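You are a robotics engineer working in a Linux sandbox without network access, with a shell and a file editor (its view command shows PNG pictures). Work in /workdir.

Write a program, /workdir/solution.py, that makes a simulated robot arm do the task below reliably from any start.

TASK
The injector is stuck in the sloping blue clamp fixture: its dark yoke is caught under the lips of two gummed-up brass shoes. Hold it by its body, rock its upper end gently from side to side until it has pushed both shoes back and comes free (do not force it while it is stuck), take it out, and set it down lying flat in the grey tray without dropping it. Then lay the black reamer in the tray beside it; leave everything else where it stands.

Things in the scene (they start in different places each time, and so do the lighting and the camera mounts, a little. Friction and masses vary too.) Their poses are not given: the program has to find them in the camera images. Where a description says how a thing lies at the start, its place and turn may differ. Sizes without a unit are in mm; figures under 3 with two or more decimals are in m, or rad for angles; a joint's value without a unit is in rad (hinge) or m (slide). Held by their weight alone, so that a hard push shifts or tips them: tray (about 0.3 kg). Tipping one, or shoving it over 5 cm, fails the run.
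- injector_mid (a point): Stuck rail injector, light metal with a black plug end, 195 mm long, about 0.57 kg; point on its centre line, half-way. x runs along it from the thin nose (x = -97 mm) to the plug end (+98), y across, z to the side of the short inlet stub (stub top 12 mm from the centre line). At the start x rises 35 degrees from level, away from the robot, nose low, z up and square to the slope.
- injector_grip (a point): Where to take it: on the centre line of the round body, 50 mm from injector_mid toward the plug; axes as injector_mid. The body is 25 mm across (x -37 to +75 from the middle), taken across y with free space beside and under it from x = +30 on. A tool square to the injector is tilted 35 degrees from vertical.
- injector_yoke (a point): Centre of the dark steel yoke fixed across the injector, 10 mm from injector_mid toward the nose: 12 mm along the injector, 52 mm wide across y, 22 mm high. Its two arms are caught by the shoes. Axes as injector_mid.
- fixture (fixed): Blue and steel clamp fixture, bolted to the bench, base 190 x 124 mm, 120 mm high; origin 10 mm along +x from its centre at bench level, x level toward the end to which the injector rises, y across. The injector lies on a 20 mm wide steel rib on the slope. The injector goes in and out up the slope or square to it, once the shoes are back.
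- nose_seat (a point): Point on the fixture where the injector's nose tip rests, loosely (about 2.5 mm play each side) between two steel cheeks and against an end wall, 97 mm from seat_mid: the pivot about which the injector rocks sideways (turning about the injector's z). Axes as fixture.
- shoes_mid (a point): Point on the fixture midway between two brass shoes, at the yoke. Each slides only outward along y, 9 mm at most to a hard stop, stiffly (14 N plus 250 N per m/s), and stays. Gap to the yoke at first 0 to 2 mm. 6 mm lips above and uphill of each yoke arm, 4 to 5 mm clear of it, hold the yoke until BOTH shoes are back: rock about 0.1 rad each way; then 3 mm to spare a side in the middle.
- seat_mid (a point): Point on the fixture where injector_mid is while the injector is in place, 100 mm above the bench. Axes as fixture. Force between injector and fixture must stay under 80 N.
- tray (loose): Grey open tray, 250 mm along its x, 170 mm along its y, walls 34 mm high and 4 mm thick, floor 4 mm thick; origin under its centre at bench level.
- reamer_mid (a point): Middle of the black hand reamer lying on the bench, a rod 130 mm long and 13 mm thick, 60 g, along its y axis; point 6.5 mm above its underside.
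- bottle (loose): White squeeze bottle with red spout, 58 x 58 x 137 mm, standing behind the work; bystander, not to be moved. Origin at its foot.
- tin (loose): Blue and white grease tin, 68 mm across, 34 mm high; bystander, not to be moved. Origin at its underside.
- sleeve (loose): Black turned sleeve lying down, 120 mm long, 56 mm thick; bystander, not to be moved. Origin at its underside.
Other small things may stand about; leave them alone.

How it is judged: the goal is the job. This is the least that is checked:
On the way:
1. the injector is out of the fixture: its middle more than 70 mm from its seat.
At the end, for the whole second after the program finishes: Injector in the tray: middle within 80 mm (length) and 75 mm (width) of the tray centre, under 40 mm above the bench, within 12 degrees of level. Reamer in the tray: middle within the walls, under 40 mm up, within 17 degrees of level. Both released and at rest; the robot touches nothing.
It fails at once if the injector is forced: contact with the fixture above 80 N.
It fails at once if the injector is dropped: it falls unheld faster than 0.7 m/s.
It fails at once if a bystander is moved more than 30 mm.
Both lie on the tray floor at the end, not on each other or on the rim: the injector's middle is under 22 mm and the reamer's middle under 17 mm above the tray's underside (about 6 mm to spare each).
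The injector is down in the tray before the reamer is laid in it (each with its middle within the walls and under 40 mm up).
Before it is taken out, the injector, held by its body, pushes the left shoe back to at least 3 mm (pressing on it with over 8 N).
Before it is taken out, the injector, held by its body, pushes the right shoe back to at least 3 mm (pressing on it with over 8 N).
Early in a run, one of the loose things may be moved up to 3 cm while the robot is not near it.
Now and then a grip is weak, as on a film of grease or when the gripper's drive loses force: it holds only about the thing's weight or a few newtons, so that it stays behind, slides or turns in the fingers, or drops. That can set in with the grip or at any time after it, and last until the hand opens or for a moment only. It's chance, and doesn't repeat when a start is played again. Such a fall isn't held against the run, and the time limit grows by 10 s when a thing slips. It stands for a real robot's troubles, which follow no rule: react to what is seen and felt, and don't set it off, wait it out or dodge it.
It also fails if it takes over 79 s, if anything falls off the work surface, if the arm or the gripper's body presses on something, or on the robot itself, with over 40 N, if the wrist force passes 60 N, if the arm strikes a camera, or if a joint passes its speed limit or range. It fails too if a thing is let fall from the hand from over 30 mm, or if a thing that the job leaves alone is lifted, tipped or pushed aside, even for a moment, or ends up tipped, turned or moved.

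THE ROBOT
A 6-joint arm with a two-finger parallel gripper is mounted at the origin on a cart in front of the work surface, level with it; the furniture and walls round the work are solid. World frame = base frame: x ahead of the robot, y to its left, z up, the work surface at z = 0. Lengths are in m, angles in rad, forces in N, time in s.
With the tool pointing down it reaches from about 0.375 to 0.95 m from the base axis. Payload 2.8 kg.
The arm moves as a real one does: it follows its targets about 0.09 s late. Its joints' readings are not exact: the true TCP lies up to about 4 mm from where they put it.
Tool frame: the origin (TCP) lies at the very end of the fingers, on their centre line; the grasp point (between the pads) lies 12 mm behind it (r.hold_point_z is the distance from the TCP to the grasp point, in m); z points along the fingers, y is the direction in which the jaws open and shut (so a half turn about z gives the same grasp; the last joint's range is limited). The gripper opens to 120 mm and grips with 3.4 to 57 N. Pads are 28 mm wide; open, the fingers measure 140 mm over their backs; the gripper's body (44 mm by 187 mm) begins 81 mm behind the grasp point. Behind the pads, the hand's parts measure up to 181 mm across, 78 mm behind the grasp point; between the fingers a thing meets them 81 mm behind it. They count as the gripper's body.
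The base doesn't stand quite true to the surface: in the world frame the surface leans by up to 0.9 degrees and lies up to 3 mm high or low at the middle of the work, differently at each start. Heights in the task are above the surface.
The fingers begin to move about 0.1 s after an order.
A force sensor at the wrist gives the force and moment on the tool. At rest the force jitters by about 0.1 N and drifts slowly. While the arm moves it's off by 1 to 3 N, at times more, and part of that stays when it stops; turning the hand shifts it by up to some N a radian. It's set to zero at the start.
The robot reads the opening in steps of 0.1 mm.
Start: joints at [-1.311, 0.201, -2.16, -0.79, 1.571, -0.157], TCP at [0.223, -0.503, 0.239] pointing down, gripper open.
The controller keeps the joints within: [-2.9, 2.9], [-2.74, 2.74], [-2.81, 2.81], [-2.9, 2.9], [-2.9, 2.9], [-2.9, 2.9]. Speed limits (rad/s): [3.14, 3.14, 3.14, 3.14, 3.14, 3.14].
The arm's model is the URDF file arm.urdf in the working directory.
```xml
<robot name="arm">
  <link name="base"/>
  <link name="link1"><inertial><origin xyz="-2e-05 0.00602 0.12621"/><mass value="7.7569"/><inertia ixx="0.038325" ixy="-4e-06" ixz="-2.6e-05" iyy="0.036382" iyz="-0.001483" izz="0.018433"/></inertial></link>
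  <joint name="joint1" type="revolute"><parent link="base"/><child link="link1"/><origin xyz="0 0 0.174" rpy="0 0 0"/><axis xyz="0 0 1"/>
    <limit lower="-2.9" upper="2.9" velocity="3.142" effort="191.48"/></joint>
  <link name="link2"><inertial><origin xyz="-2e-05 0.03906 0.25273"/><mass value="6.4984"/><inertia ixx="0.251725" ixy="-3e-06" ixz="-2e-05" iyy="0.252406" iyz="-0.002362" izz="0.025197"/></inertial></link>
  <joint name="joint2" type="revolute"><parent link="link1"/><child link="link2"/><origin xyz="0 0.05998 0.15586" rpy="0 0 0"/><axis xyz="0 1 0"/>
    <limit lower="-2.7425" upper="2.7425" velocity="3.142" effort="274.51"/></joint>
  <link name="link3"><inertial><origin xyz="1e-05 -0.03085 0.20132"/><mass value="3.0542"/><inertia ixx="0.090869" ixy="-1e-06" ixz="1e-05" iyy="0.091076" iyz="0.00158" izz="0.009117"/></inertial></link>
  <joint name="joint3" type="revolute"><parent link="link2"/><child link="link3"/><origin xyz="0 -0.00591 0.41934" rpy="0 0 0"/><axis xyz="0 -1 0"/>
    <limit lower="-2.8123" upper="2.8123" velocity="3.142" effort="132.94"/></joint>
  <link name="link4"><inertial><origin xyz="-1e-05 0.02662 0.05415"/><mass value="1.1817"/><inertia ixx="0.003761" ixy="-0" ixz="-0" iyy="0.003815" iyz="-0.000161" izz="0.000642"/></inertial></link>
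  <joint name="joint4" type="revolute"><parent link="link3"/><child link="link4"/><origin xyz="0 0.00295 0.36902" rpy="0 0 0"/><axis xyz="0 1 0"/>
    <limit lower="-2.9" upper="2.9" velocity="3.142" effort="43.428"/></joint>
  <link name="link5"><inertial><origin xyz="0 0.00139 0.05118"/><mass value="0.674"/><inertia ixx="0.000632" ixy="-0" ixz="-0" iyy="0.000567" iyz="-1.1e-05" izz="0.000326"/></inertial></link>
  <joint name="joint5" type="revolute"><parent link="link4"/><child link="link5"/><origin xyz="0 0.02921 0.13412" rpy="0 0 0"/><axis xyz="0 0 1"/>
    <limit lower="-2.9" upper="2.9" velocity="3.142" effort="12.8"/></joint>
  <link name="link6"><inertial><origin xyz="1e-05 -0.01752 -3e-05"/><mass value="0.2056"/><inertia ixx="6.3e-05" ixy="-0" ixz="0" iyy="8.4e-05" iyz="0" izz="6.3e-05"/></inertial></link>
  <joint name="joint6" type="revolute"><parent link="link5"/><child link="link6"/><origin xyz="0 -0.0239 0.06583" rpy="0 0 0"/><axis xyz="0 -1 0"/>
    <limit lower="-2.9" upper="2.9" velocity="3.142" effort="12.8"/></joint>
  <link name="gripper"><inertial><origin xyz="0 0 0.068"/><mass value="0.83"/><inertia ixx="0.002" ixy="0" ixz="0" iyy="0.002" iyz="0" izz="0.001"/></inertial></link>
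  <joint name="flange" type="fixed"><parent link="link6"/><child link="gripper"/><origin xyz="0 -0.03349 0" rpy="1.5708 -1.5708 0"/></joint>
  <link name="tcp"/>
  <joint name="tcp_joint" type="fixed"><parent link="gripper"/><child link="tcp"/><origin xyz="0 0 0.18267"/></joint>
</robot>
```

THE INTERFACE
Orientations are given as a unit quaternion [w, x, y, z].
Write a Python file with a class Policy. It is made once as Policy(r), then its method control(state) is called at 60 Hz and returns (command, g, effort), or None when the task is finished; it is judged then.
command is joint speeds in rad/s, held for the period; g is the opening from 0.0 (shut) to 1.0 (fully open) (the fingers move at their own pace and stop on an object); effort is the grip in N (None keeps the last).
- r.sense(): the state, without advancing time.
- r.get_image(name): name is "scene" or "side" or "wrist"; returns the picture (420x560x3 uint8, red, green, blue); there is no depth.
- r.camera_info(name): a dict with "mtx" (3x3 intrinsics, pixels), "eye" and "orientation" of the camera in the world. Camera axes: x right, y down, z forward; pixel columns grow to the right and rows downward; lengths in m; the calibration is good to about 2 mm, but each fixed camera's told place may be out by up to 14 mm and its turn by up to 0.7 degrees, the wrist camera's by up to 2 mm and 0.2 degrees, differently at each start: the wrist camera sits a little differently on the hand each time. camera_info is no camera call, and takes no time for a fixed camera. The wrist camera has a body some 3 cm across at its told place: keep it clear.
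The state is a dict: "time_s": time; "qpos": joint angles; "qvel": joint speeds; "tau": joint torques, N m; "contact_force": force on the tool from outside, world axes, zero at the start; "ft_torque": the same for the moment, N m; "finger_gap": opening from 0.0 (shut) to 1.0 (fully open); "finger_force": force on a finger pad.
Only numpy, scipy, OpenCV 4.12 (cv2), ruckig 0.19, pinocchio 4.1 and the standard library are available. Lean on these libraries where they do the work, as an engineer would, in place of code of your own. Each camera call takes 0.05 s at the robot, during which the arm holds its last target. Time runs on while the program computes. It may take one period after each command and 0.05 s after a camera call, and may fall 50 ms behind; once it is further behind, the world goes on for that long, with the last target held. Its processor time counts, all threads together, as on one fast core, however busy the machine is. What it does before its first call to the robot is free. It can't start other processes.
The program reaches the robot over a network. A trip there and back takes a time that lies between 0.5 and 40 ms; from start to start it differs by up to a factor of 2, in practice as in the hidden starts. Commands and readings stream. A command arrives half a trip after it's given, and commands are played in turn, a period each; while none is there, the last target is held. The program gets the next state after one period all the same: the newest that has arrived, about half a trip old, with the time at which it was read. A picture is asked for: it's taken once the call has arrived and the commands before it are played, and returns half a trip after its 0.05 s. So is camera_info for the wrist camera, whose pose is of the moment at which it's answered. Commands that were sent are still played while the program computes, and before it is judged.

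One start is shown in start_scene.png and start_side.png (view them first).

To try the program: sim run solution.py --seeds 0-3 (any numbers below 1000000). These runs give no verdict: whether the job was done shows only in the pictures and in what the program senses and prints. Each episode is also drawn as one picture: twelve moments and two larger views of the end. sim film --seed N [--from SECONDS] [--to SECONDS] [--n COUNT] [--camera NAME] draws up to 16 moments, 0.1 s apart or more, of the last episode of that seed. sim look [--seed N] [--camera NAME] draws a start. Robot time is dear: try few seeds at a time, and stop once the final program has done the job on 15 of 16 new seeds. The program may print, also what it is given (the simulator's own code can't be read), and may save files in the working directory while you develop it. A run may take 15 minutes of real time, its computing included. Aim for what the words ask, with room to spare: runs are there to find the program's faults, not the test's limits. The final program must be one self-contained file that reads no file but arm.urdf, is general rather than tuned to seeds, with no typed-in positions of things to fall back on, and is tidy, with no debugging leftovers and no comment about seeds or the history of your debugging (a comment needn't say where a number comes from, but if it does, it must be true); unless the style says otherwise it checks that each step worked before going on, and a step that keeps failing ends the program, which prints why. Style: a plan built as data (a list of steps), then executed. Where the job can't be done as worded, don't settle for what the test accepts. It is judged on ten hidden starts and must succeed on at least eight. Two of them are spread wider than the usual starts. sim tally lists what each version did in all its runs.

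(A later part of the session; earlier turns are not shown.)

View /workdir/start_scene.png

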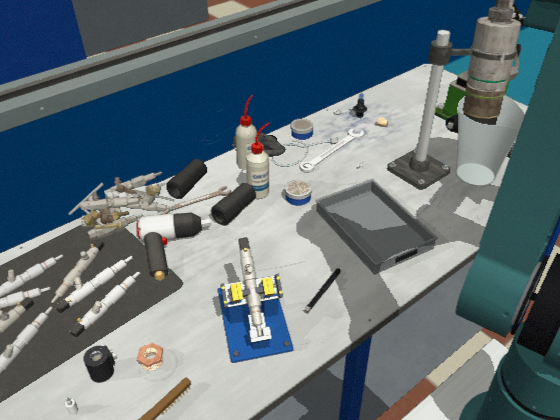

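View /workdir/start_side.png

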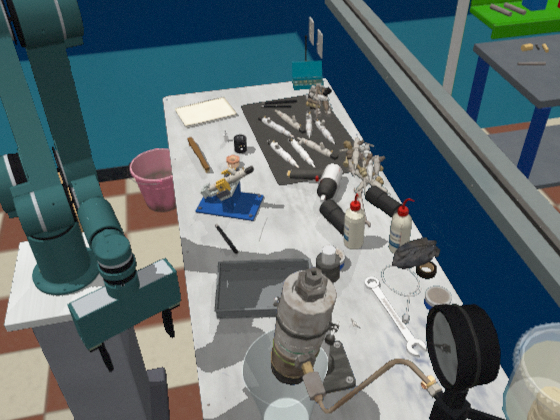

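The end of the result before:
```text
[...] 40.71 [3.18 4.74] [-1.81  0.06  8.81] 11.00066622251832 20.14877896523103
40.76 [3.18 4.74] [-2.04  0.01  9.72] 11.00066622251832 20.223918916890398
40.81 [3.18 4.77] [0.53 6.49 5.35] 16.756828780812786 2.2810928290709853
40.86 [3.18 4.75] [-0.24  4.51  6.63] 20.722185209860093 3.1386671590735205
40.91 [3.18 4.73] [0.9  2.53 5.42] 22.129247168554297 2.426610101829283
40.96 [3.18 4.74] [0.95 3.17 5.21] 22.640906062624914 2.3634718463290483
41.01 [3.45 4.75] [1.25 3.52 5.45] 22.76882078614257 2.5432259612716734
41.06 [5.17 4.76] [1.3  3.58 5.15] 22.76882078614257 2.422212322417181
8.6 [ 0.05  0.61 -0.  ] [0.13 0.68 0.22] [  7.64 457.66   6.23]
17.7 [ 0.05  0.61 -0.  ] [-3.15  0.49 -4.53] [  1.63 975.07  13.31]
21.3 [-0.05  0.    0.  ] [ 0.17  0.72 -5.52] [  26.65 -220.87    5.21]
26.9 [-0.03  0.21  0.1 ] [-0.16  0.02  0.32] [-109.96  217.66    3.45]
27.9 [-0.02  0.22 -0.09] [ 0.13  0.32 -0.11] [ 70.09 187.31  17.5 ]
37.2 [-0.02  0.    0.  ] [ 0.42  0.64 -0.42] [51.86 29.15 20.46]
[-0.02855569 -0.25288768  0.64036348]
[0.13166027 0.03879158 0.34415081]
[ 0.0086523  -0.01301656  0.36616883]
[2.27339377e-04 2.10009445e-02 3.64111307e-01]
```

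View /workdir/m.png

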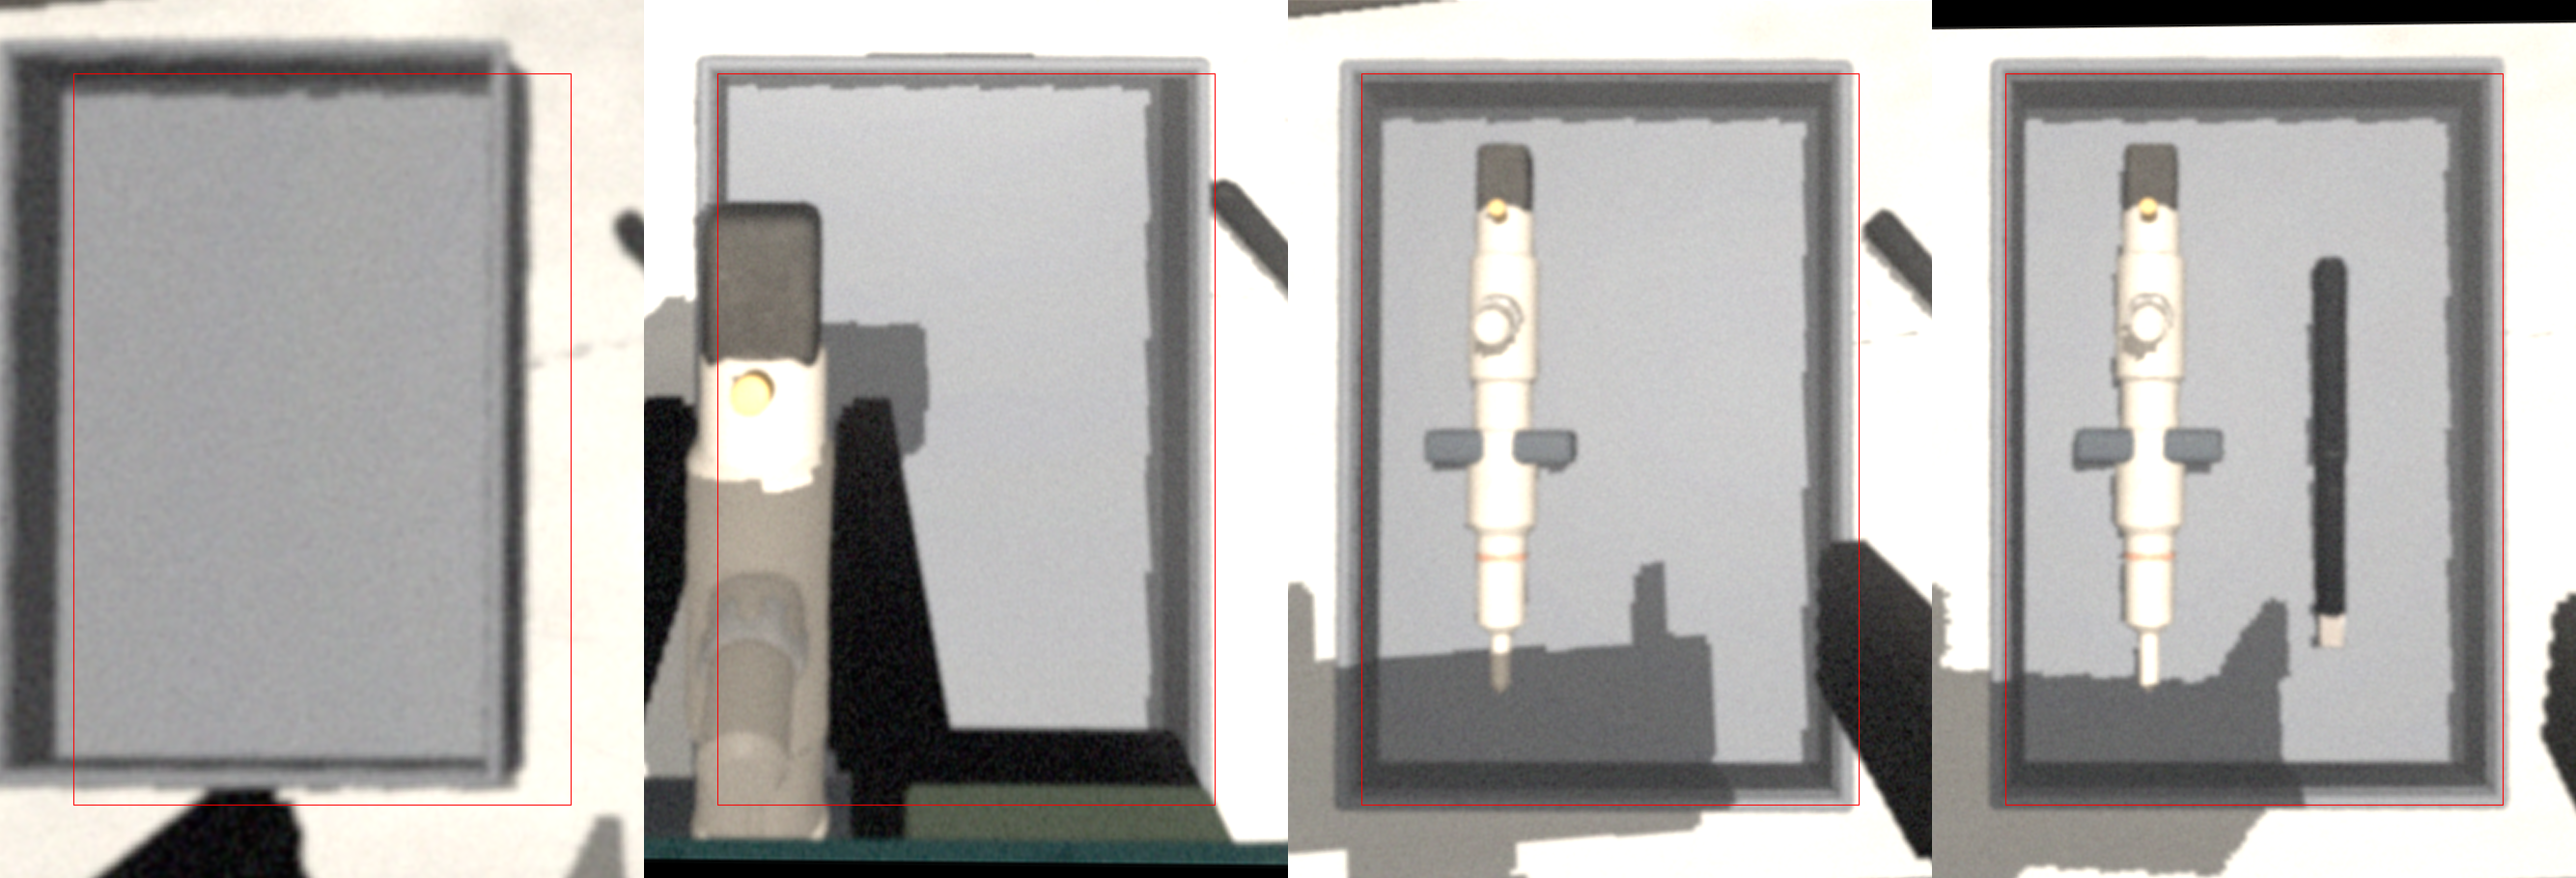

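```bash
cd /workdir; cat > dev/j.py <<'E'
import sys,pickle,numpy as np,glob
sys.path.insert(0,'.')
from solution import *
np.set_printoptions(precision=3,suppress=True,linewidth=190)
for f in sys.argv[1:]:
    D=pickle.load(open(f,'rb'));L=D['log']
    rest=np.array([i for i in range(20,len(L)) if np.ptp(L[i-14:i+1,1:7],axis=0).max()==0 and L[i,20]<.1 and L[i,19]>.04 and L[i+1 if i+1<len(L) else i,0]-L[i,0]>.03])
    for i in rest:
        r=L[i-5:i+1].mean(0);R=rotation(r[7:13]);c=np.cross([0,0,1],R[:,2])
        print(r[0].round(1),r[10:13],'F',r[13:16],'M',r[16:19],'res',r[16:19]+.8*c)
E
python3 dev/j.py data/r_217303_14.pkl
```

```bash
cd /workdir; python3 - <<'E'
import sys,pickle,numpy as np,glob
from solution import *
np.set_printoptions(precision=3,suppress=True,linewidth=190)
import pinocchio as pin
arm=Arm(None)
def show(t,q,F,M):
    fr=arm.frame(q);z=-fr.rotation[:,2];c=np.cross([0,0,1],z);print(round(t,1),z,'F',F,'M',M,'res',M+.8*c)
for f in ('data/s_000.pkl','data/s_001.pkl'):
    for n,im,ci,st in pickle.load(open(f,'rb'))[0]:
        if n=='wrist': show(st['time_s'],st['qpos'],st['contact_force'],st['ft_torque'])
L=pickle.load(open('data/r_217303_14.pkl','rb'))['log']
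for i in np.nonzero(np.diff(L[:,0])>.04)[0]:
    r=L[i-4:i+1].mean(0);show(r[0],r[-6:],r[13:16],r[16:19])
E
```

```text
4.0 [-0.279  0.004  0.96 ] F [-0.497 -0.215  0.329] M [-0.008  0.261  0.008] res [-0.011  0.038  0.008]
5.7 [-0.274 -0.046  0.961] F [-0.335 -0.467  0.37 ] M [-0.07   0.252  0.003] res [-0.034  0.032  0.003]
7.1 [-0.58  -0.097  0.809] F [-0.593 -0.391  0.232] M [-0.095  0.515  0.02 ] res [-0.017  0.051  0.02 ]
8.4 [-0.578 -0.098  0.81 ] F [-0.477 -0.6    0.406] M [-0.095  0.506 -0.001] res [-0.017  0.044 -0.001]
12.3 [-0.081 -0.708  0.702] F [-0.272 -0.899  0.09 ] M [-0.622  0.06   0.   ] res [-0.055 -0.004  0.   ]
4.0 [-0.272  0.002  0.962] F [0.144 0.624 0.068] M [0.006 0.218 0.017] res [0.004 0.    0.017]
5.7 [-0.271 -0.008  0.963] F [0.009 0.568 0.33 ] M [-0.004  0.227  0.004] res [0.003 0.01  0.004]
7.1 [-0.58  -0.021  0.814] F [0.166 0.562 0.406] M [-0.018  0.481  0.002] res [-0.001  0.017  0.002]
8.4 [-0.579 -0.023  0.815] F [0.098 0.44  0.463] M [-0.008  0.473  0.015] res [0.011 0.01  0.015]
2.1 [-0.228  0.004  0.974] F [0.166 0.519 0.268] M [-0.     0.182  0.007] res [-0.003 -0.001  0.007]
3.2 [-0.531  0.001  0.848] F [0.051 0.581 0.218] M [0.002 0.442 0.005] res [0.001 0.018 0.005]
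5.4 [-0.219  0.094  0.971] F [0.198 0.556 0.208] M [0.086 0.179 0.006] res [0.011 0.004 0.006]
6.4 [-0.205 -0.119  0.972] F [-0.013  0.642  0.05 ] M [-0.094  0.172  0.011] res [0.001 0.008 0.011]
21.6 [-0.  0.  1.] F [ 0.176  0.447 -5.326] M [-0.007 -0.209  0.014] res [-0.007 -0.209  0.014]
27.1 [-0.217 -0.094  0.972] F [0.199 0.348 0.216] M [-0.075  0.176  0.009] res [-0.     0.003  0.009]
28.0 [-0.214  0.1    0.972] F [0.351 0.572 0.212] M [0.089 0.172 0.009] res [0.008 0.001 0.009]
30.0 [-0.232 -0.048  0.971] F [0.158 0.676 0.132] M [-0.032  0.19   0.007] res [0.007 0.004 0.007]
30.9 [-0.107 -0.21   0.972] F [0.223 0.459 0.327] M [-0.162  0.081  0.006] res [ 0.006 -0.004  0.006]
42.7 [-0.222 -0.088  0.971] F [0.124 0.376 0.466] M [-0.065  0.183  0.005] res [0.005 0.006 0.005]
```

```bash
cd /workdir; python3 - <<'E'
s=open('solution.py').read()
def rep(a,b,n=1):
    global s
    assert s.count(a)>=1,a
    s=s.replace(a,b)
def between(a,b,new):
    global s
    i=s.index(a); j=s.index(b,i) if b else len(s); s=s[:i]+new+s[j:]
rep('''NOSE_X, YOKE_X, GRIP_X = -0.097, -0.010, 0.050
''','''NOSE_X, YOKE_X, BALANCE_X, GRIP_X = -0.097, -0.010, 0.012, 0.050     # along the injector
''')
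rep('''TRAY_HALF, TRAY_HEIGHT, TRAY_WALL = np.array([0.125, 0.085]), 0.034, 0.004
''','''TRAY_HALF, TRAY_HEIGHT, TRAY_WALL = np.array([0.125, 0.085]), 0.034, 0.004
TRAY_LIP = 0.0025                            # by which the rim stands out over the walls
''')
rep('''FINGERS_DOWN =''','''SENSOR_HEIGHT = 0.216                        # the force sensor, behind the TCP
HAND_MOMENT = 0.81                           # N m on the sensor from the hand's weight, were it level
UP = np.array([0.0, 0.0, 1.0])
FINGERS_DOWN =''')
between('    inner, parts = TRAY_HALF','        parts += [box_side(half','''    rim, inner, parts = TRAY_HALF + TRAY_LIP, TRAY_HALF - TRAY_WALL, []
    for axis, side in SIDES:
        beyond = side * eye[axis] - TRAY_HALF[axis]
        lines = [(rim - 0.0055, TRAY_HEIGHT, False, 0.7)]
        if beyond > 0.05:
            lines += [(TRAY_HALF, 0.0, True, 2.0), (rim, TRAY_HEIGHT, False, 0.7)]
        else:
            lines += [(rim, TRAY_HEIGHT, True, 2.0), (inner, TRAY_WALL, False, 0.7)]
''')
between('def red_caps','\n\n# ----','''def bottles_in(view, cap_height=0.13):
    """Poses of the red bottle caps that show in a view."""
    red, green, blue = cv2.split(view.rgb)
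    mask = (red > 2.0 * np.maximum(green, blue)) & (red > 35)
    _, _, stats, centres = cv2.connectedComponentsWithStats(mask.astype(np.uint8))
    caps = []
    for centre, pixels in zip(centres[1:], stats[1:, cv2.CC_STAT_AREA]):
        cap = view.on_plane(centre, cap_height)
        pixel_size = np.linalg.norm(view.on_plane(centre + (1, 0), cap_height) - cap)
        if pixels * pixel_size ** 2 > 2.5e-4 and cap[0] > SEARCH_AREA[0] + 0.1:
            caps.append(pose_of(cap))
    return caps
''')
rep("self.bottles = [pose_of(cap) for cap in red_caps(views[0])]","self.bottles = bottles_in(views[0])")
rep("55.0, 2 * np.pi, 0.45)","55.0, 2 * np.pi, 0.30)")
rep("25.0, np.pi, 0.62)","15.0, np.pi, 0.42)")
rep('''class GripLost(StepFailed):''','''class Bumped(StepFailed):
    """The hand, or what it holds, met something."""


class GripLost(StepFailed):''')
rep('raise StepFailed("the hand met something")','raise Bumped("the hand met something")')
rep('''        self.wrenches.append(np.r_[state["contact_force"], state["ft_torque"]])
''','''        own_moment = HAND_MOMENT * np.cross(rotation(self.actual())[:, 2], UP)
        self.wrenches.append(np.r_[state["contact_force"], state["ft_torque"] - own_moment])
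''')
rep('''    def tare(self):
''','''    def moment_about(self, point, samples=2):
        wrench = self.wrench(samples)
        return wrench[3:] + np.cross(to_world(self.actual(), SENSOR_HEIGHT * UP) - point, wrench[:3])

    def tare(self):
''')
between('    def touch_down','    def open_to','''    def touch_down(self, lowest, force, watch=None, speed=0.011):
        """Creep down until something pushes back; returns whether it did."""
        yield from self.wait(0.25)
        before = self.wrench(8)[2]
        while self.pose[2] > lowest:
            pushed = (self.wrench()[2] - before) / force
            if pushed > 1:
                yield from self.servo(at_height(self.pose, self.actual()[2]))
                return True
            yield from self.servo(shifted(self.pose, -UP * speed * np.clip(1.2 - pushed, 0.3, 1) * DT))
            if watch:
                watch()
        return False

    def lift_off(self, rise):
        """Creep up until the joints, which stick a little, have really raised the hand."""
        start = self.actual()[2]
        while self.actual()[2] < start + rise and self.pose[2] < start + 0.008:
            yield from self.servo(shifted(self.pose, UP * 0.009 * DT))

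''')
rep('''self.held_gap = 0.0
''','''self.held_gap = self.weight = self.droop = 0.0
''')
rep('''STOP_FORCE = 27.0                            # on a shoe: well over its friction, so it is at its stop''',
'''STOP_FORCE = 25.0                            # on a shoe: well over its friction, so it is at its stop
SHOE_TRAVEL = 0.009''')
rep("SAFE_HEIGHT = 0.185","SAFE_HEIGHT = 0.19")
between('    def look(','    def withdraw','''    def look(self, target, eye):
        """Picture of a target from a place above it, or from further out if the arm needs room."""
        arm = self.arm
        bearing = np.arctan2(target[1], target[0])
        yaw = bearing + np.clip(wrap(target[3] - bearing, np.pi), -0.5, 0.5)
        for further in (0.0, 0.04, 0.08, 0.12):
            place = pose_of(to_world(pose_of(eye, bearing), (further, 0, 0)), yaw)
            ahead, left, up = to_local(place, target[:3])
            pose = pose_of(np.zeros(3), yaw, CAMERA_TILT + np.arctan2(ahead, -up) - 0.05, -0.7 * left / up)
            pose[:3] = place[:3] - rotation(pose) @ CAMERA_IN_HAND
            if arm.can_reach(pose):
                break
        yield from self.withdraw()
        yield from arm.move(pose)
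        return (yield from arm.picture())

    def look_twice(self, target, height):
        """Two pictures from either side of a thing's long axis, which give its depth."""
        above, views = pose_of([*target[:2], height], target[3]), []
        first = np.copysign(0.06, to_local(above, self.arm.pose[:3])[1])
        for aside in (first, -first):
            views.append((yield from self.look(target, to_world(above, (0, aside, 0)))))
        return views

''')
between('''        views = []
        for aside in (0.06''','        self.fixture, quality','''        views = yield from self.look_twice(self.fixture, 0.40)
''')
between('    def search(','    def check(','''    def search(self, thing, views, area, heights):
        """The likeliest poses of a thing lying about level anywhere in an area."""
        yaws = np.arange(0, thing.turn_range, 0.09)
        guesses = [g for z in heights for g in scan(thing.shape(0.005), views, z + thing.radius, yaws, 3, area)]
        fits = [fit(thing.shape, views, g, (0.004, 0.004, 0, 0.05, 0), (0.004,), first=200) for g in guesses]
        return [pose for pose, _ in sorted(fits, key=lambda result: -result[1])]

    def locate(self, thing):
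        """Find a thing in space from two pictures: where it was last, near there, or anywhere."""
        pose, reaches = self.poses[thing.name], (0.004, 0.003, 0.002)
        for attempt in range(2):
            if attempt:
                pose = self.search(thing, (yield from self.overview()), SEARCH_AREA, (0.0, 0.08))[0]
            views = yield from self.look_twice(pose, 0.365 + 0.6 * pose[2])
            other = self.seat() if thing is INJECTOR else pose * [1, 1, 1, 1, -1, 1] + [0, 0, 0, np.pi, 0, 0]
            found, quality = best_fit(thing.shape, views, (pose, other), (0.006, 0.006, 0.007, 0.05, 0.06), reaches)
            if quality < 1.4 * thing.good_match:
                area = np.repeat(pose[:2], 2) + (-0.14, 0.14, -0.14, 0.14)
                guesses = self.search(thing, views[:1], area, (0.0, 0.08))[:3] + [found]
                found, quality = best_fit(thing.shape, views, guesses, (0.008, 0.008, 0.018, 0.08, 0.22),
                                          (0.005,) + reaches, first=2000)
            if quality > thing.good_match:
                self.poses[thing.name] = found
                self.bottles += bottles_in(views[-1])
                return views
        raise StepFailed(f"the {thing.name} is not to be seen")

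''')
rep('''def best_fit(shape, views, guesses, spread, reaches):
    return max((fit(shape, views, g, spread, reaches) for g''','''def best_fit(shape, views, guesses, spread, reaches, first=600):
    return max((fit(shape, views, g, spread, reaches, first) for g''')
rep("self.poses[REAMER.name], _ = self.search(REAMER, views, SEARCH_AREA)","self.poses[REAMER.name] = self.search(REAMER, views, SEARCH_AREA, (0.0,))[0]")
rep('''            self.seated = np.linalg.norm(offset) < 0.014 and abs(pose[4] - SLOPE) < 0.15''',
'''            self.seated = self.stuck or np.all(np.abs(offset) < (0.008, 0.016, 0.009)) and abs(pose[4] - SLOPE) < 0.2''')
between('    def grip(self','ZZZ' and None,'''    def grip(self, thing):
        arm, pose = self.arm, self.poses[thing.name]
        in_seat = thing is INJECTOR and self.seated
        if in_seat:
            hand = self.seat_grasp() if self.seat_grip is None else self.seat_grip
            pose, opening, on_floor = self.seat(), 0.068, False
        else:
            on_floor = pose[2] - thing.radius < self.tray[2] + 0.014 and abs(pose[4]) < 0.1
            pose = pose_of(pose[:3], pose[3], 0.0 if on_floor else pose[4])
            in_thing, opening = self.loose_grasp(thing, pose)
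            hand = hand_at(pose, in_thing)
        yield from self.withdraw()
        arm.opening = opening
        yield from arm.move(at_height(hand, max(SAFE_HEIGHT - 0.02, hand[2] + 0.06)))
        yield from arm.open_to(opening)
        if on_floor:
            yield from arm.move(shifted(hand, 0.007 * UP), speed=0.25, max_force=12.0)
            if not (yield from arm.touch_down(hand[2] - 0.016, 3.5)):
                raise StepFailed("the fingers did not find the surface")
            pose = at_height(pose, pose[2] + arm.actual()[2] + 0.002 - hand[2])
            yield from arm.lift_off(0.0006)
        else:
            yield from arm.move(hand, speed=0.15, max_force=12.0)
        yield from arm.wait(0.3)
        self.grasp = grasp_on(pose, at_height(arm.pose, arm.actual()[2]), opening)
        yield from arm.close(thing.effort)
        self.held_gap = arm.gap
        if abs(arm.gap - 2 * thing.radius) > 0.005:
            yield from self.let_go(f"the jaws stopped at {1000 * arm.gap:.0f} mm")
        if arm.state["finger_force"] < 0.4 * thing.effort:
            yield from self.let_go("the grip is weak")
        if in_seat:
            self.seat_grip = arm.pose

    def let_go(self, why):
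        yield from self.arm.open_to(self.grasp.opening)
        raise GripLost(why)

    def still_held(self, thing):
        """A check, for use while moving, that the jaws have not shut on nothing."""
        def watch():
            if self.arm.gap < 0.5 * self.held_gap:
                middle = to_world(self.arm.actual(), to_local(self.grasp.in_thing, np.zeros(3)))
                self.poses[thing.name] = pose_of([*middle[:2], thing.radius], self.held_yaw())
                raise GripLost(f"the {thing.name} slipped out of the fingers")
        return watch

    def held_yaw(self):
        return self.arm.pose[3] - self.grasp.in_thing[3]

    def overhang(self, samples=8):
        """How far the held injector's weight hangs out from the grip, level and toward the nose."""
        arm = self.arm
        across = rotation(pose_of(np.zeros(3), self.held_yaw()))[:, 1]
        grip_point = to_world(arm.actual(), 0.0105 * UP)
        return -arm.moment_about(grip_point, samples) @ across / self.weight

    def rock(self):
        """Swing the injector about its nose to each shoe's stop, then to midway between them."""
        if not (self.seated and self.stuck):
            return
        arm, seat, start = self.arm, self.seat(), self.arm.pose
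        axes, lever = rotation(seat), YOKE_X - NOSE_X
        pivot = to_world(seat, (NOSE_X, to_local(seat, start[:3])[1], 0))
        yoke_in_hand = to_local(arm.actual(), pivot + lever * axes[:, 0])
        yoke, nose, stops = 0.0, np.zeros(3), []      # commanded shifts, in the injector's axes

        def hand(yoke_shift, nose_shift):
            rocked = turned(start, pivot, axes[:, 2] * (yoke_shift - nose_shift[1]) / lever)
            return shifted(rocked, axes @ nose_shift)

        for side in (1, -1):
            while True:
                force = arm.wrench()[:3] @ axes
                on_yoke = arm.moment_about(pivot) @ axes[:, 2] / lever
                load = -side * on_yoke
                travel = side * (to_world(arm.actual(), yoke_in_hand) - pivot) @ axes[:, 1]
                if load > STOP_FORCE + (0 if travel > 0.006 else 10) or side * yoke > 2.2 * SHOE_TRAVEL:
                    break
                if abs(arm.gap - self.held_gap) > 0.003 or arm.state["finger_force"] < 0.3 * INJECTOR.effort:
                    yield from arm.move(hand(0.0, nose * (1, 0, 1)), speed=0.04, max_force=50.0)
                    yield from self.let_go("the grip gave way")
                speed = 0.014 if side * yoke < -0.002 else 0.007 if travel < 0.007 else 0.0045
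                yoke += side * speed * DT
                # Give way to the cheeks at the nose, and take part of the weight off the rib and end wall.
                force[1] -= on_yoke
                excess = force - np.clip(force, (-7.0, -2.0, -7.0), (0.0, 2.0, -1.5))
                nose = np.clip(nose + 0.0006 * excess * DT, (-0.002, -0.006, -0.002), (0.002, 0.006, 0.002))
                yield from arm.servo(hand(yoke, nose))
            stops.append((yoke, travel))
        middle, sweep = (stops[0][0] + stops[1][0]) / 2, stops[0][1] + stops[1][1]
        yield from arm.move(hand(middle, nose * (1, 0, 1) + (0, middle / 2, 0)), speed=0.04, max_force=50.0)
        yield from arm.wait(0.3)
        self.seat_grip = hand(middle, np.array([0, middle / 2, 0]))
        if sweep < 2 * SHOE_TRAVEL - 0.003:
            raise StepFailed("the shoes are not both back")
        self.stuck = False

    def take_out(self):
        """Lift a little, feel that the injector is free and firmly held, then lift it clear."""
        arm, start, watch = self.arm, self.arm.pose, self.still_held(INJECTOR)
        try:
            yield from arm.move(shifted(start, 0.018 * UP), speed=0.028, max_force=18.0, watch=watch)
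        except Bumped:
            yield from arm.move(start, speed=0.03, max_force=50.0)
            self.stuck = self.seated
            yield from self.let_go("the injector is still caught")
        yield from arm.wait(0.35)
        self.weight = -arm.wrench(8)[2]
        expected = (self.grasp.in_thing[0] - BALANCE_X) * np.cos(self.poses[INJECTOR.name][4])
        if self.weight < 3.2 or (expected > 0.02 and self.overhang() < 0.4 * expected):
            yield from arm.touch_down(start[2], 6.0, speed=0.025)
            yield from self.let_go("the injector slides in the fingers")
        yield from arm.move(shifted(start, 0.05 * UP), speed=0.09, max_force=15.0, watch=watch)
        self.seated = False

    def feel_injector(self):
        """Tell from its moment whether the injector, meant to be level, has swung or slid in the grip."""
        overhang, expected = self.overhang(), self.grasp.in_thing[0] - BALANCE_X
        self.droop = 0.0
        if overhang > expected + 0.012:
            self.grasp.in_thing[0] = overhang + BALANCE_X
        elif overhang < expected - 0.011:
            self.droop = np.arccos(np.clip(overhang / expected, 0, 1))

    def carry(self, thing):
        """Lift the thing level and bring it over its place in the tray."""
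        arm, height = self.arm, max(SAFE_HEIGHT, self.arm.pose[2])
        gently = dict(speed=0.35, accel=0.9, turn_speed=1.0, watch=self.still_held(thing))
        level = hand_at(pose_of(np.zeros(3)), self.grasp.in_thing)
        yield from arm.move(pose_of([*arm.pose[:2], height], arm.pose[3], *level[4:]), **gently)
        if thing is INJECTOR:
            yield from arm.wait(0.3)
            self.feel_injector()
            if self.droop:
                height = SAFE_HEIGHT + 0.11
                yield from arm.move(at_height(arm.pose, height), **gently)
        self.spot = self.tray_spot(thing)
        yield from arm.move(at_height(hand_at(self.spot, self.grasp.in_thing), height), **gently)
        if thing is INJECTOR:
            view = yield from arm.picture()
            self.feel_injector()
            self.measure_tray([view])
            self.spot = self.tray_spot(thing)

    def lay(self, thing):
        """Lower the thing until the tray's floor is felt to bear it, and let go."""
        arm, watch = self.arm, self.still_held(thing)
        hand = hand_at(self.spot, self.grasp.in_thing)
        if thing is INJECTOR and self.droop:
            yield from self.lower_nose_first(hand)
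        else:
            if np.linalg.norm(hand[:2] - arm.pose[:2]) > 0.012 or abs(hand[3] - arm.pose[3]) > 0.1:
                yield from arm.move(at_height(hand, arm.pose[2]), speed=0.2, accel=0.6, watch=watch)
            try:
                yield from arm.move(shifted(hand, 0.009 * UP), speed=0.2, max_force=7.0,
                                    watch=self.still_level() if thing is INJECTOR else watch)
            except Bumped:
                pass
        for _ in range(2):
            if not (yield from arm.touch_down(hand[2] - 0.016, 5.0 if thing is INJECTOR else 3.0, watch)):
                raise StepFailed("the tray's floor was not felt")
            if arm.pose[2] < hand[2] + 0.014:
                break
            yield from self.swing_down(thing, hand)
        else:
            raise StepFailed(f"the {thing.name} does not come down flat")
        self.poses[thing.name] = self.spot
        yield from arm.open_to(self.held_gap + 0.012)
        yield from arm.wait(0.1)

    def still_level(self):
        """A check, for use while lowering the injector, that it is held and does not swing down."""
        arm, held, before = self.arm, self.still_held(INJECTOR), self.arm.wrench(8)

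        def watch():
            held()
            change = arm.wrench(5) - before
            if np.linalg.norm(change[3:5]) > 0.14 and change[2] < 2.0 and arm.pose[2] > 0.07:
                raise StepFailed("the injector swung in the fingers")
        return watch

    def lower_nose_first(self, hand):
        """Stand the nose of a drooping injector where it is to lie."""
        arm, watch = self.arm, self.still_held(INJECTOR)
        length, along = self.grasp.in_thing[0] - NOSE_X, rotation(self.spot)[:, 0]
        above = shifted(hand, along * (length * (np.cos(self.droop) - 1) + 0.008))
        clear = above[2] + length * np.sin(self.droop)
        for z in (max(arm.pose[2], clear + 0.07), clear + 0.045):
            yield from arm.move(at_height(above, z), speed=0.2, accel=0.6, max_force=8.0, watch=watch)
        if (yield from arm.touch_down(hand[2] + 0.012, 3.0, watch, speed=0.025)):
            yield from self.swing_down(INJECTOR, hand)

    def swing_down(self, thing, hand):
        """With one end on the floor, ease the grip and follow an arc about that end until level."""
        arm, watch = self.arm, self.still_held(thing)
        start, before = arm.pose, arm.wrench(2)[2]
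        height = start[2] - hand[2]
        length = max(abs(self.grasp.in_thing[0]) - thing.boxes[0][0][0], height)
        slope = np.arcsin(height / length)
        arm.effort, give = 0.2 * thing.effort, 0.0
        for angle in np.linspace(slope, 0, int((0.3 + slope * length / 0.07) / DT)):
            pose = hand + (start - hand) * (1 - np.cos(angle)) / (1 - np.cos(slope))
            give += 0.006 * max(arm.wrench()[2] - before - 4.0, 0) * DT
            yield from arm.servo(at_height(pose, hand[2] + max(length * np.sin(angle), 0.009) + give))
            watch()
''')
open('solution.py','w').write(s)
t=open('dev/tail.py').read()
t=t.replace("def best_fit(shape,*a):","def best_fit(shape,*a,**k):").replace("r=_bf(shape,*a)","r=_bf(shape,*a,**k)")
t=t.replace("    def inject(",'''    def search(s,*a):
        QUIET[0]=1; r=super().search(*a); QUIET[0]=0; print('     search',r[0][:4]); return r
    def overhang(s,*a):
        r=super().overhang(*a); print('     overhang %.4f weight %.2f'%(r,s.weight)); return r
    def inject(''')
t=t.replace("                pickle.dump","""                L=np.array(s.log); nm=[n for t,n in s.marks]
                if 'rock' in nm and nm[-1]!='rock':
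                    i=nm.index('rock'); K=L[(L[:,0]>=s.marks[i][0])&(L[:,0]<s.marks[i+1][0])]; st_=s.seat(); R=rotation(st_); pv=to_world(st_,(NOSE_X,0,0))
                    z=L[np.searchsorted(L[:,0],s.marks[i][0]-1.2)]; F=K[:,13:16]-z[13:16]; ref=K[:,7:10]+rotation(K[:,7:13])[:,:,2]*.216
                    S=(K[:,16:19]-z[16:19]+np.cross(ref-pv,F))@R[:,2]/.087; N=F@R[:,1]-S; Y=(K[:,7:10]+rotation(K[:,7:13])@to_local(K[0,7:13],to_world(st_,(-.01,0,0)))-pv)@R[:,1]
                    print('rock: shoe %.0f %.0f nose %.0f sum %.0f yoke %.1f %.1f end %.1f'%(S.min(),S.max(),abs(N).max(),(abs(S)+abs(N)).max(),Y.max()*1e3,Y.min()*1e3,Y[-1]*1e3))
                for n,p in s.poses.items(): print(n,'in tray',to_local(s.tray,p[:3]),'%.2f %.2f'%(wrap(p[3]-s.tray[3]),p[4]))
                pickle.dump""")
open('dev/tail.py','w').write(t)
E
cat solution.py dev/tail.py > dev/run.py; sim run dev/run.py --seeds 4,17 || sim run dev/run.py --seeds 4
```

```text
seed 4: ran (46.52 s, 0.79 s of it while the program computed)
  peaks (forces smoothed over 0.04 s; joint_speed as a share of its limit): {'wrist_N': 19.47, 'joint_speed': 0.55}
  printed:
      0.0 survey
         best plate_edges [ 0.448  -0.2208  0.007   0.0635  0.    ] 0.45
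         best tray_edges [0.5063 0.2233 0.     0.0737 0.    ] 0.69
         search [0.4348 0.0491 0.0065 0.6272]
      3.1 measure_fixture
         fit plate_edges [ 0.4466 -0.2176  0.0078  0.0601  0.    ] 0.53
         fit injector_edges [ 0.4502 -0.2176  0.1055  0.0455  0.6109] 0.65
      5.9 grip injector
      9.0 rock
      16.9 take_out
         overhang 0.0327 weight 5.55
      19.2 carry injector
         overhang 0.0476 weight 5.55
         overhang 0.0480 weight 5.55
         best tray_edges [ 0.5003  0.2371 -0.0044  0.0861  0.    ] 0.54
      23.6 lay injector
      27.0 check injector
      27.0 locate injector
         best injector_edges [ 0.5012  0.2662  0.0188  0.0808 -0.0203] 0.62
         best tray_edges [0.4985 0.2395 0.0036 0.085  0.    ] 0.77
      29.9 locate reamer
         best reamer_edges [0.4248 0.0426 0.0136 3.7719 0.0417] 0.76
      32.2 grip reamer
      36.8 carry reamer
      38.9 lay reamer
      42.1 check reamer
      42.1 locate reamer
         best reamer_edges [ 0.5038  0.1977  0.0115  3.2236 -0.0026] 0.75
         best tray_edges [ 0.4963  0.2372 -0.0015  0.0837  0.    ] 0.79
    Done: the injector and the reamer lie in the tray.
    data/r_217754_23.pkl max q [1.3116 0.9388 2.6207 2.3646 2.0373 0.9576]
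    rock: shoe -25 28 nose 14 sum 39 yoke 9.7 -9.2 end -1.4
    reamer in tray [ 0.0042 -0.04    0.013 ] 3.14 -0.00
    injector in tray [0.0073 0.0285 0.0203] -0.00 -0.02
seed 17: ran (46.88 s, 1.06 s of it while the program computed)
  peaks (forces smoothed over 0.04 s; joint_speed as a share of its limit): {'wrist_N': 17.39, 'joint_speed': 0.55}
  printed:
      0.0 survey
         best plate_edges [ 0.5112  0.1465  0.007  -0.0504  0.    ] 0.75
         best tray_edges [ 0.5035 -0.2247  0.      0.0541  0.    ] 0.70
         search [0.5292 0.0181 0.0065 0.4017]
      3.1 measure_fixture
         fit plate_edges [ 0.5121  0.1461  0.008  -0.059   0.    ] 0.62
         fit injector_edges [ 0.5136  0.1443  0.1057 -0.0622  0.6109] 0.68
      5.9 grip injector
      9.0 rock
      17.7 take_out
         overhang 0.0432 weight 5.76
      19.9 carry injector
         overhang 0.0536 weight 5.76
         overhang 0.0483 weight 5.76
         best tray_edges [ 0.5059 -0.2306 -0.0115  0.0557  0.    ] 0.59
      23.8 lay injector
      26.5 check injector
      26.5 locate injector
         best injector_edges [ 0.5173 -0.2013  0.0057  0.0524  0.1085] 0.56
         best tray_edges [ 0.5044 -0.2261  0.0011  0.0554  0.    ] 0.75
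      29.5 locate reamer
         best reamer_edges [ 0.5395  0.0329  0.0058  3.5352 -0.0417] 0.86
      31.9 grip reamer
      36.3 carry reamer
      38.9 lay reamer
      42.4 check reamer
      42.4 locate reamer
         best reamer_edges [ 0.5065 -0.2575  0.0058  3.1939 -0.055 ] 0.82
         best tray_edges [ 0.5051 -0.2267  0.0013  0.055   0.    ] 0.83
    Done: the injector and the reamer lie in the tray.
    data/r_217753_59.pkl max q [1.3115 1.1883 2.6191 2.3959 1.8746 0.8429]
    rock: shoe -28 26 nose 15 sum 40 yoke 10.1 -9.4 end -2.8
    reamer in tray [-0.0003 -0.0308  0.0046] 3.14 -0.06
    injector in tray [0.0136 0.0246 0.0044] -0.00 0.11
seed 4 drawn, picture: /workdir/pics/film_6_4.png
seed 17 drawn, picture: /workdir/pics/film_6_17.png
2 run
```

View /workdir/pics/film_6_17.png

```bash
cd /workdir; python3 dev/plot.py data/r_217753_59.pkl 7 43
```

View /workdir/m.png

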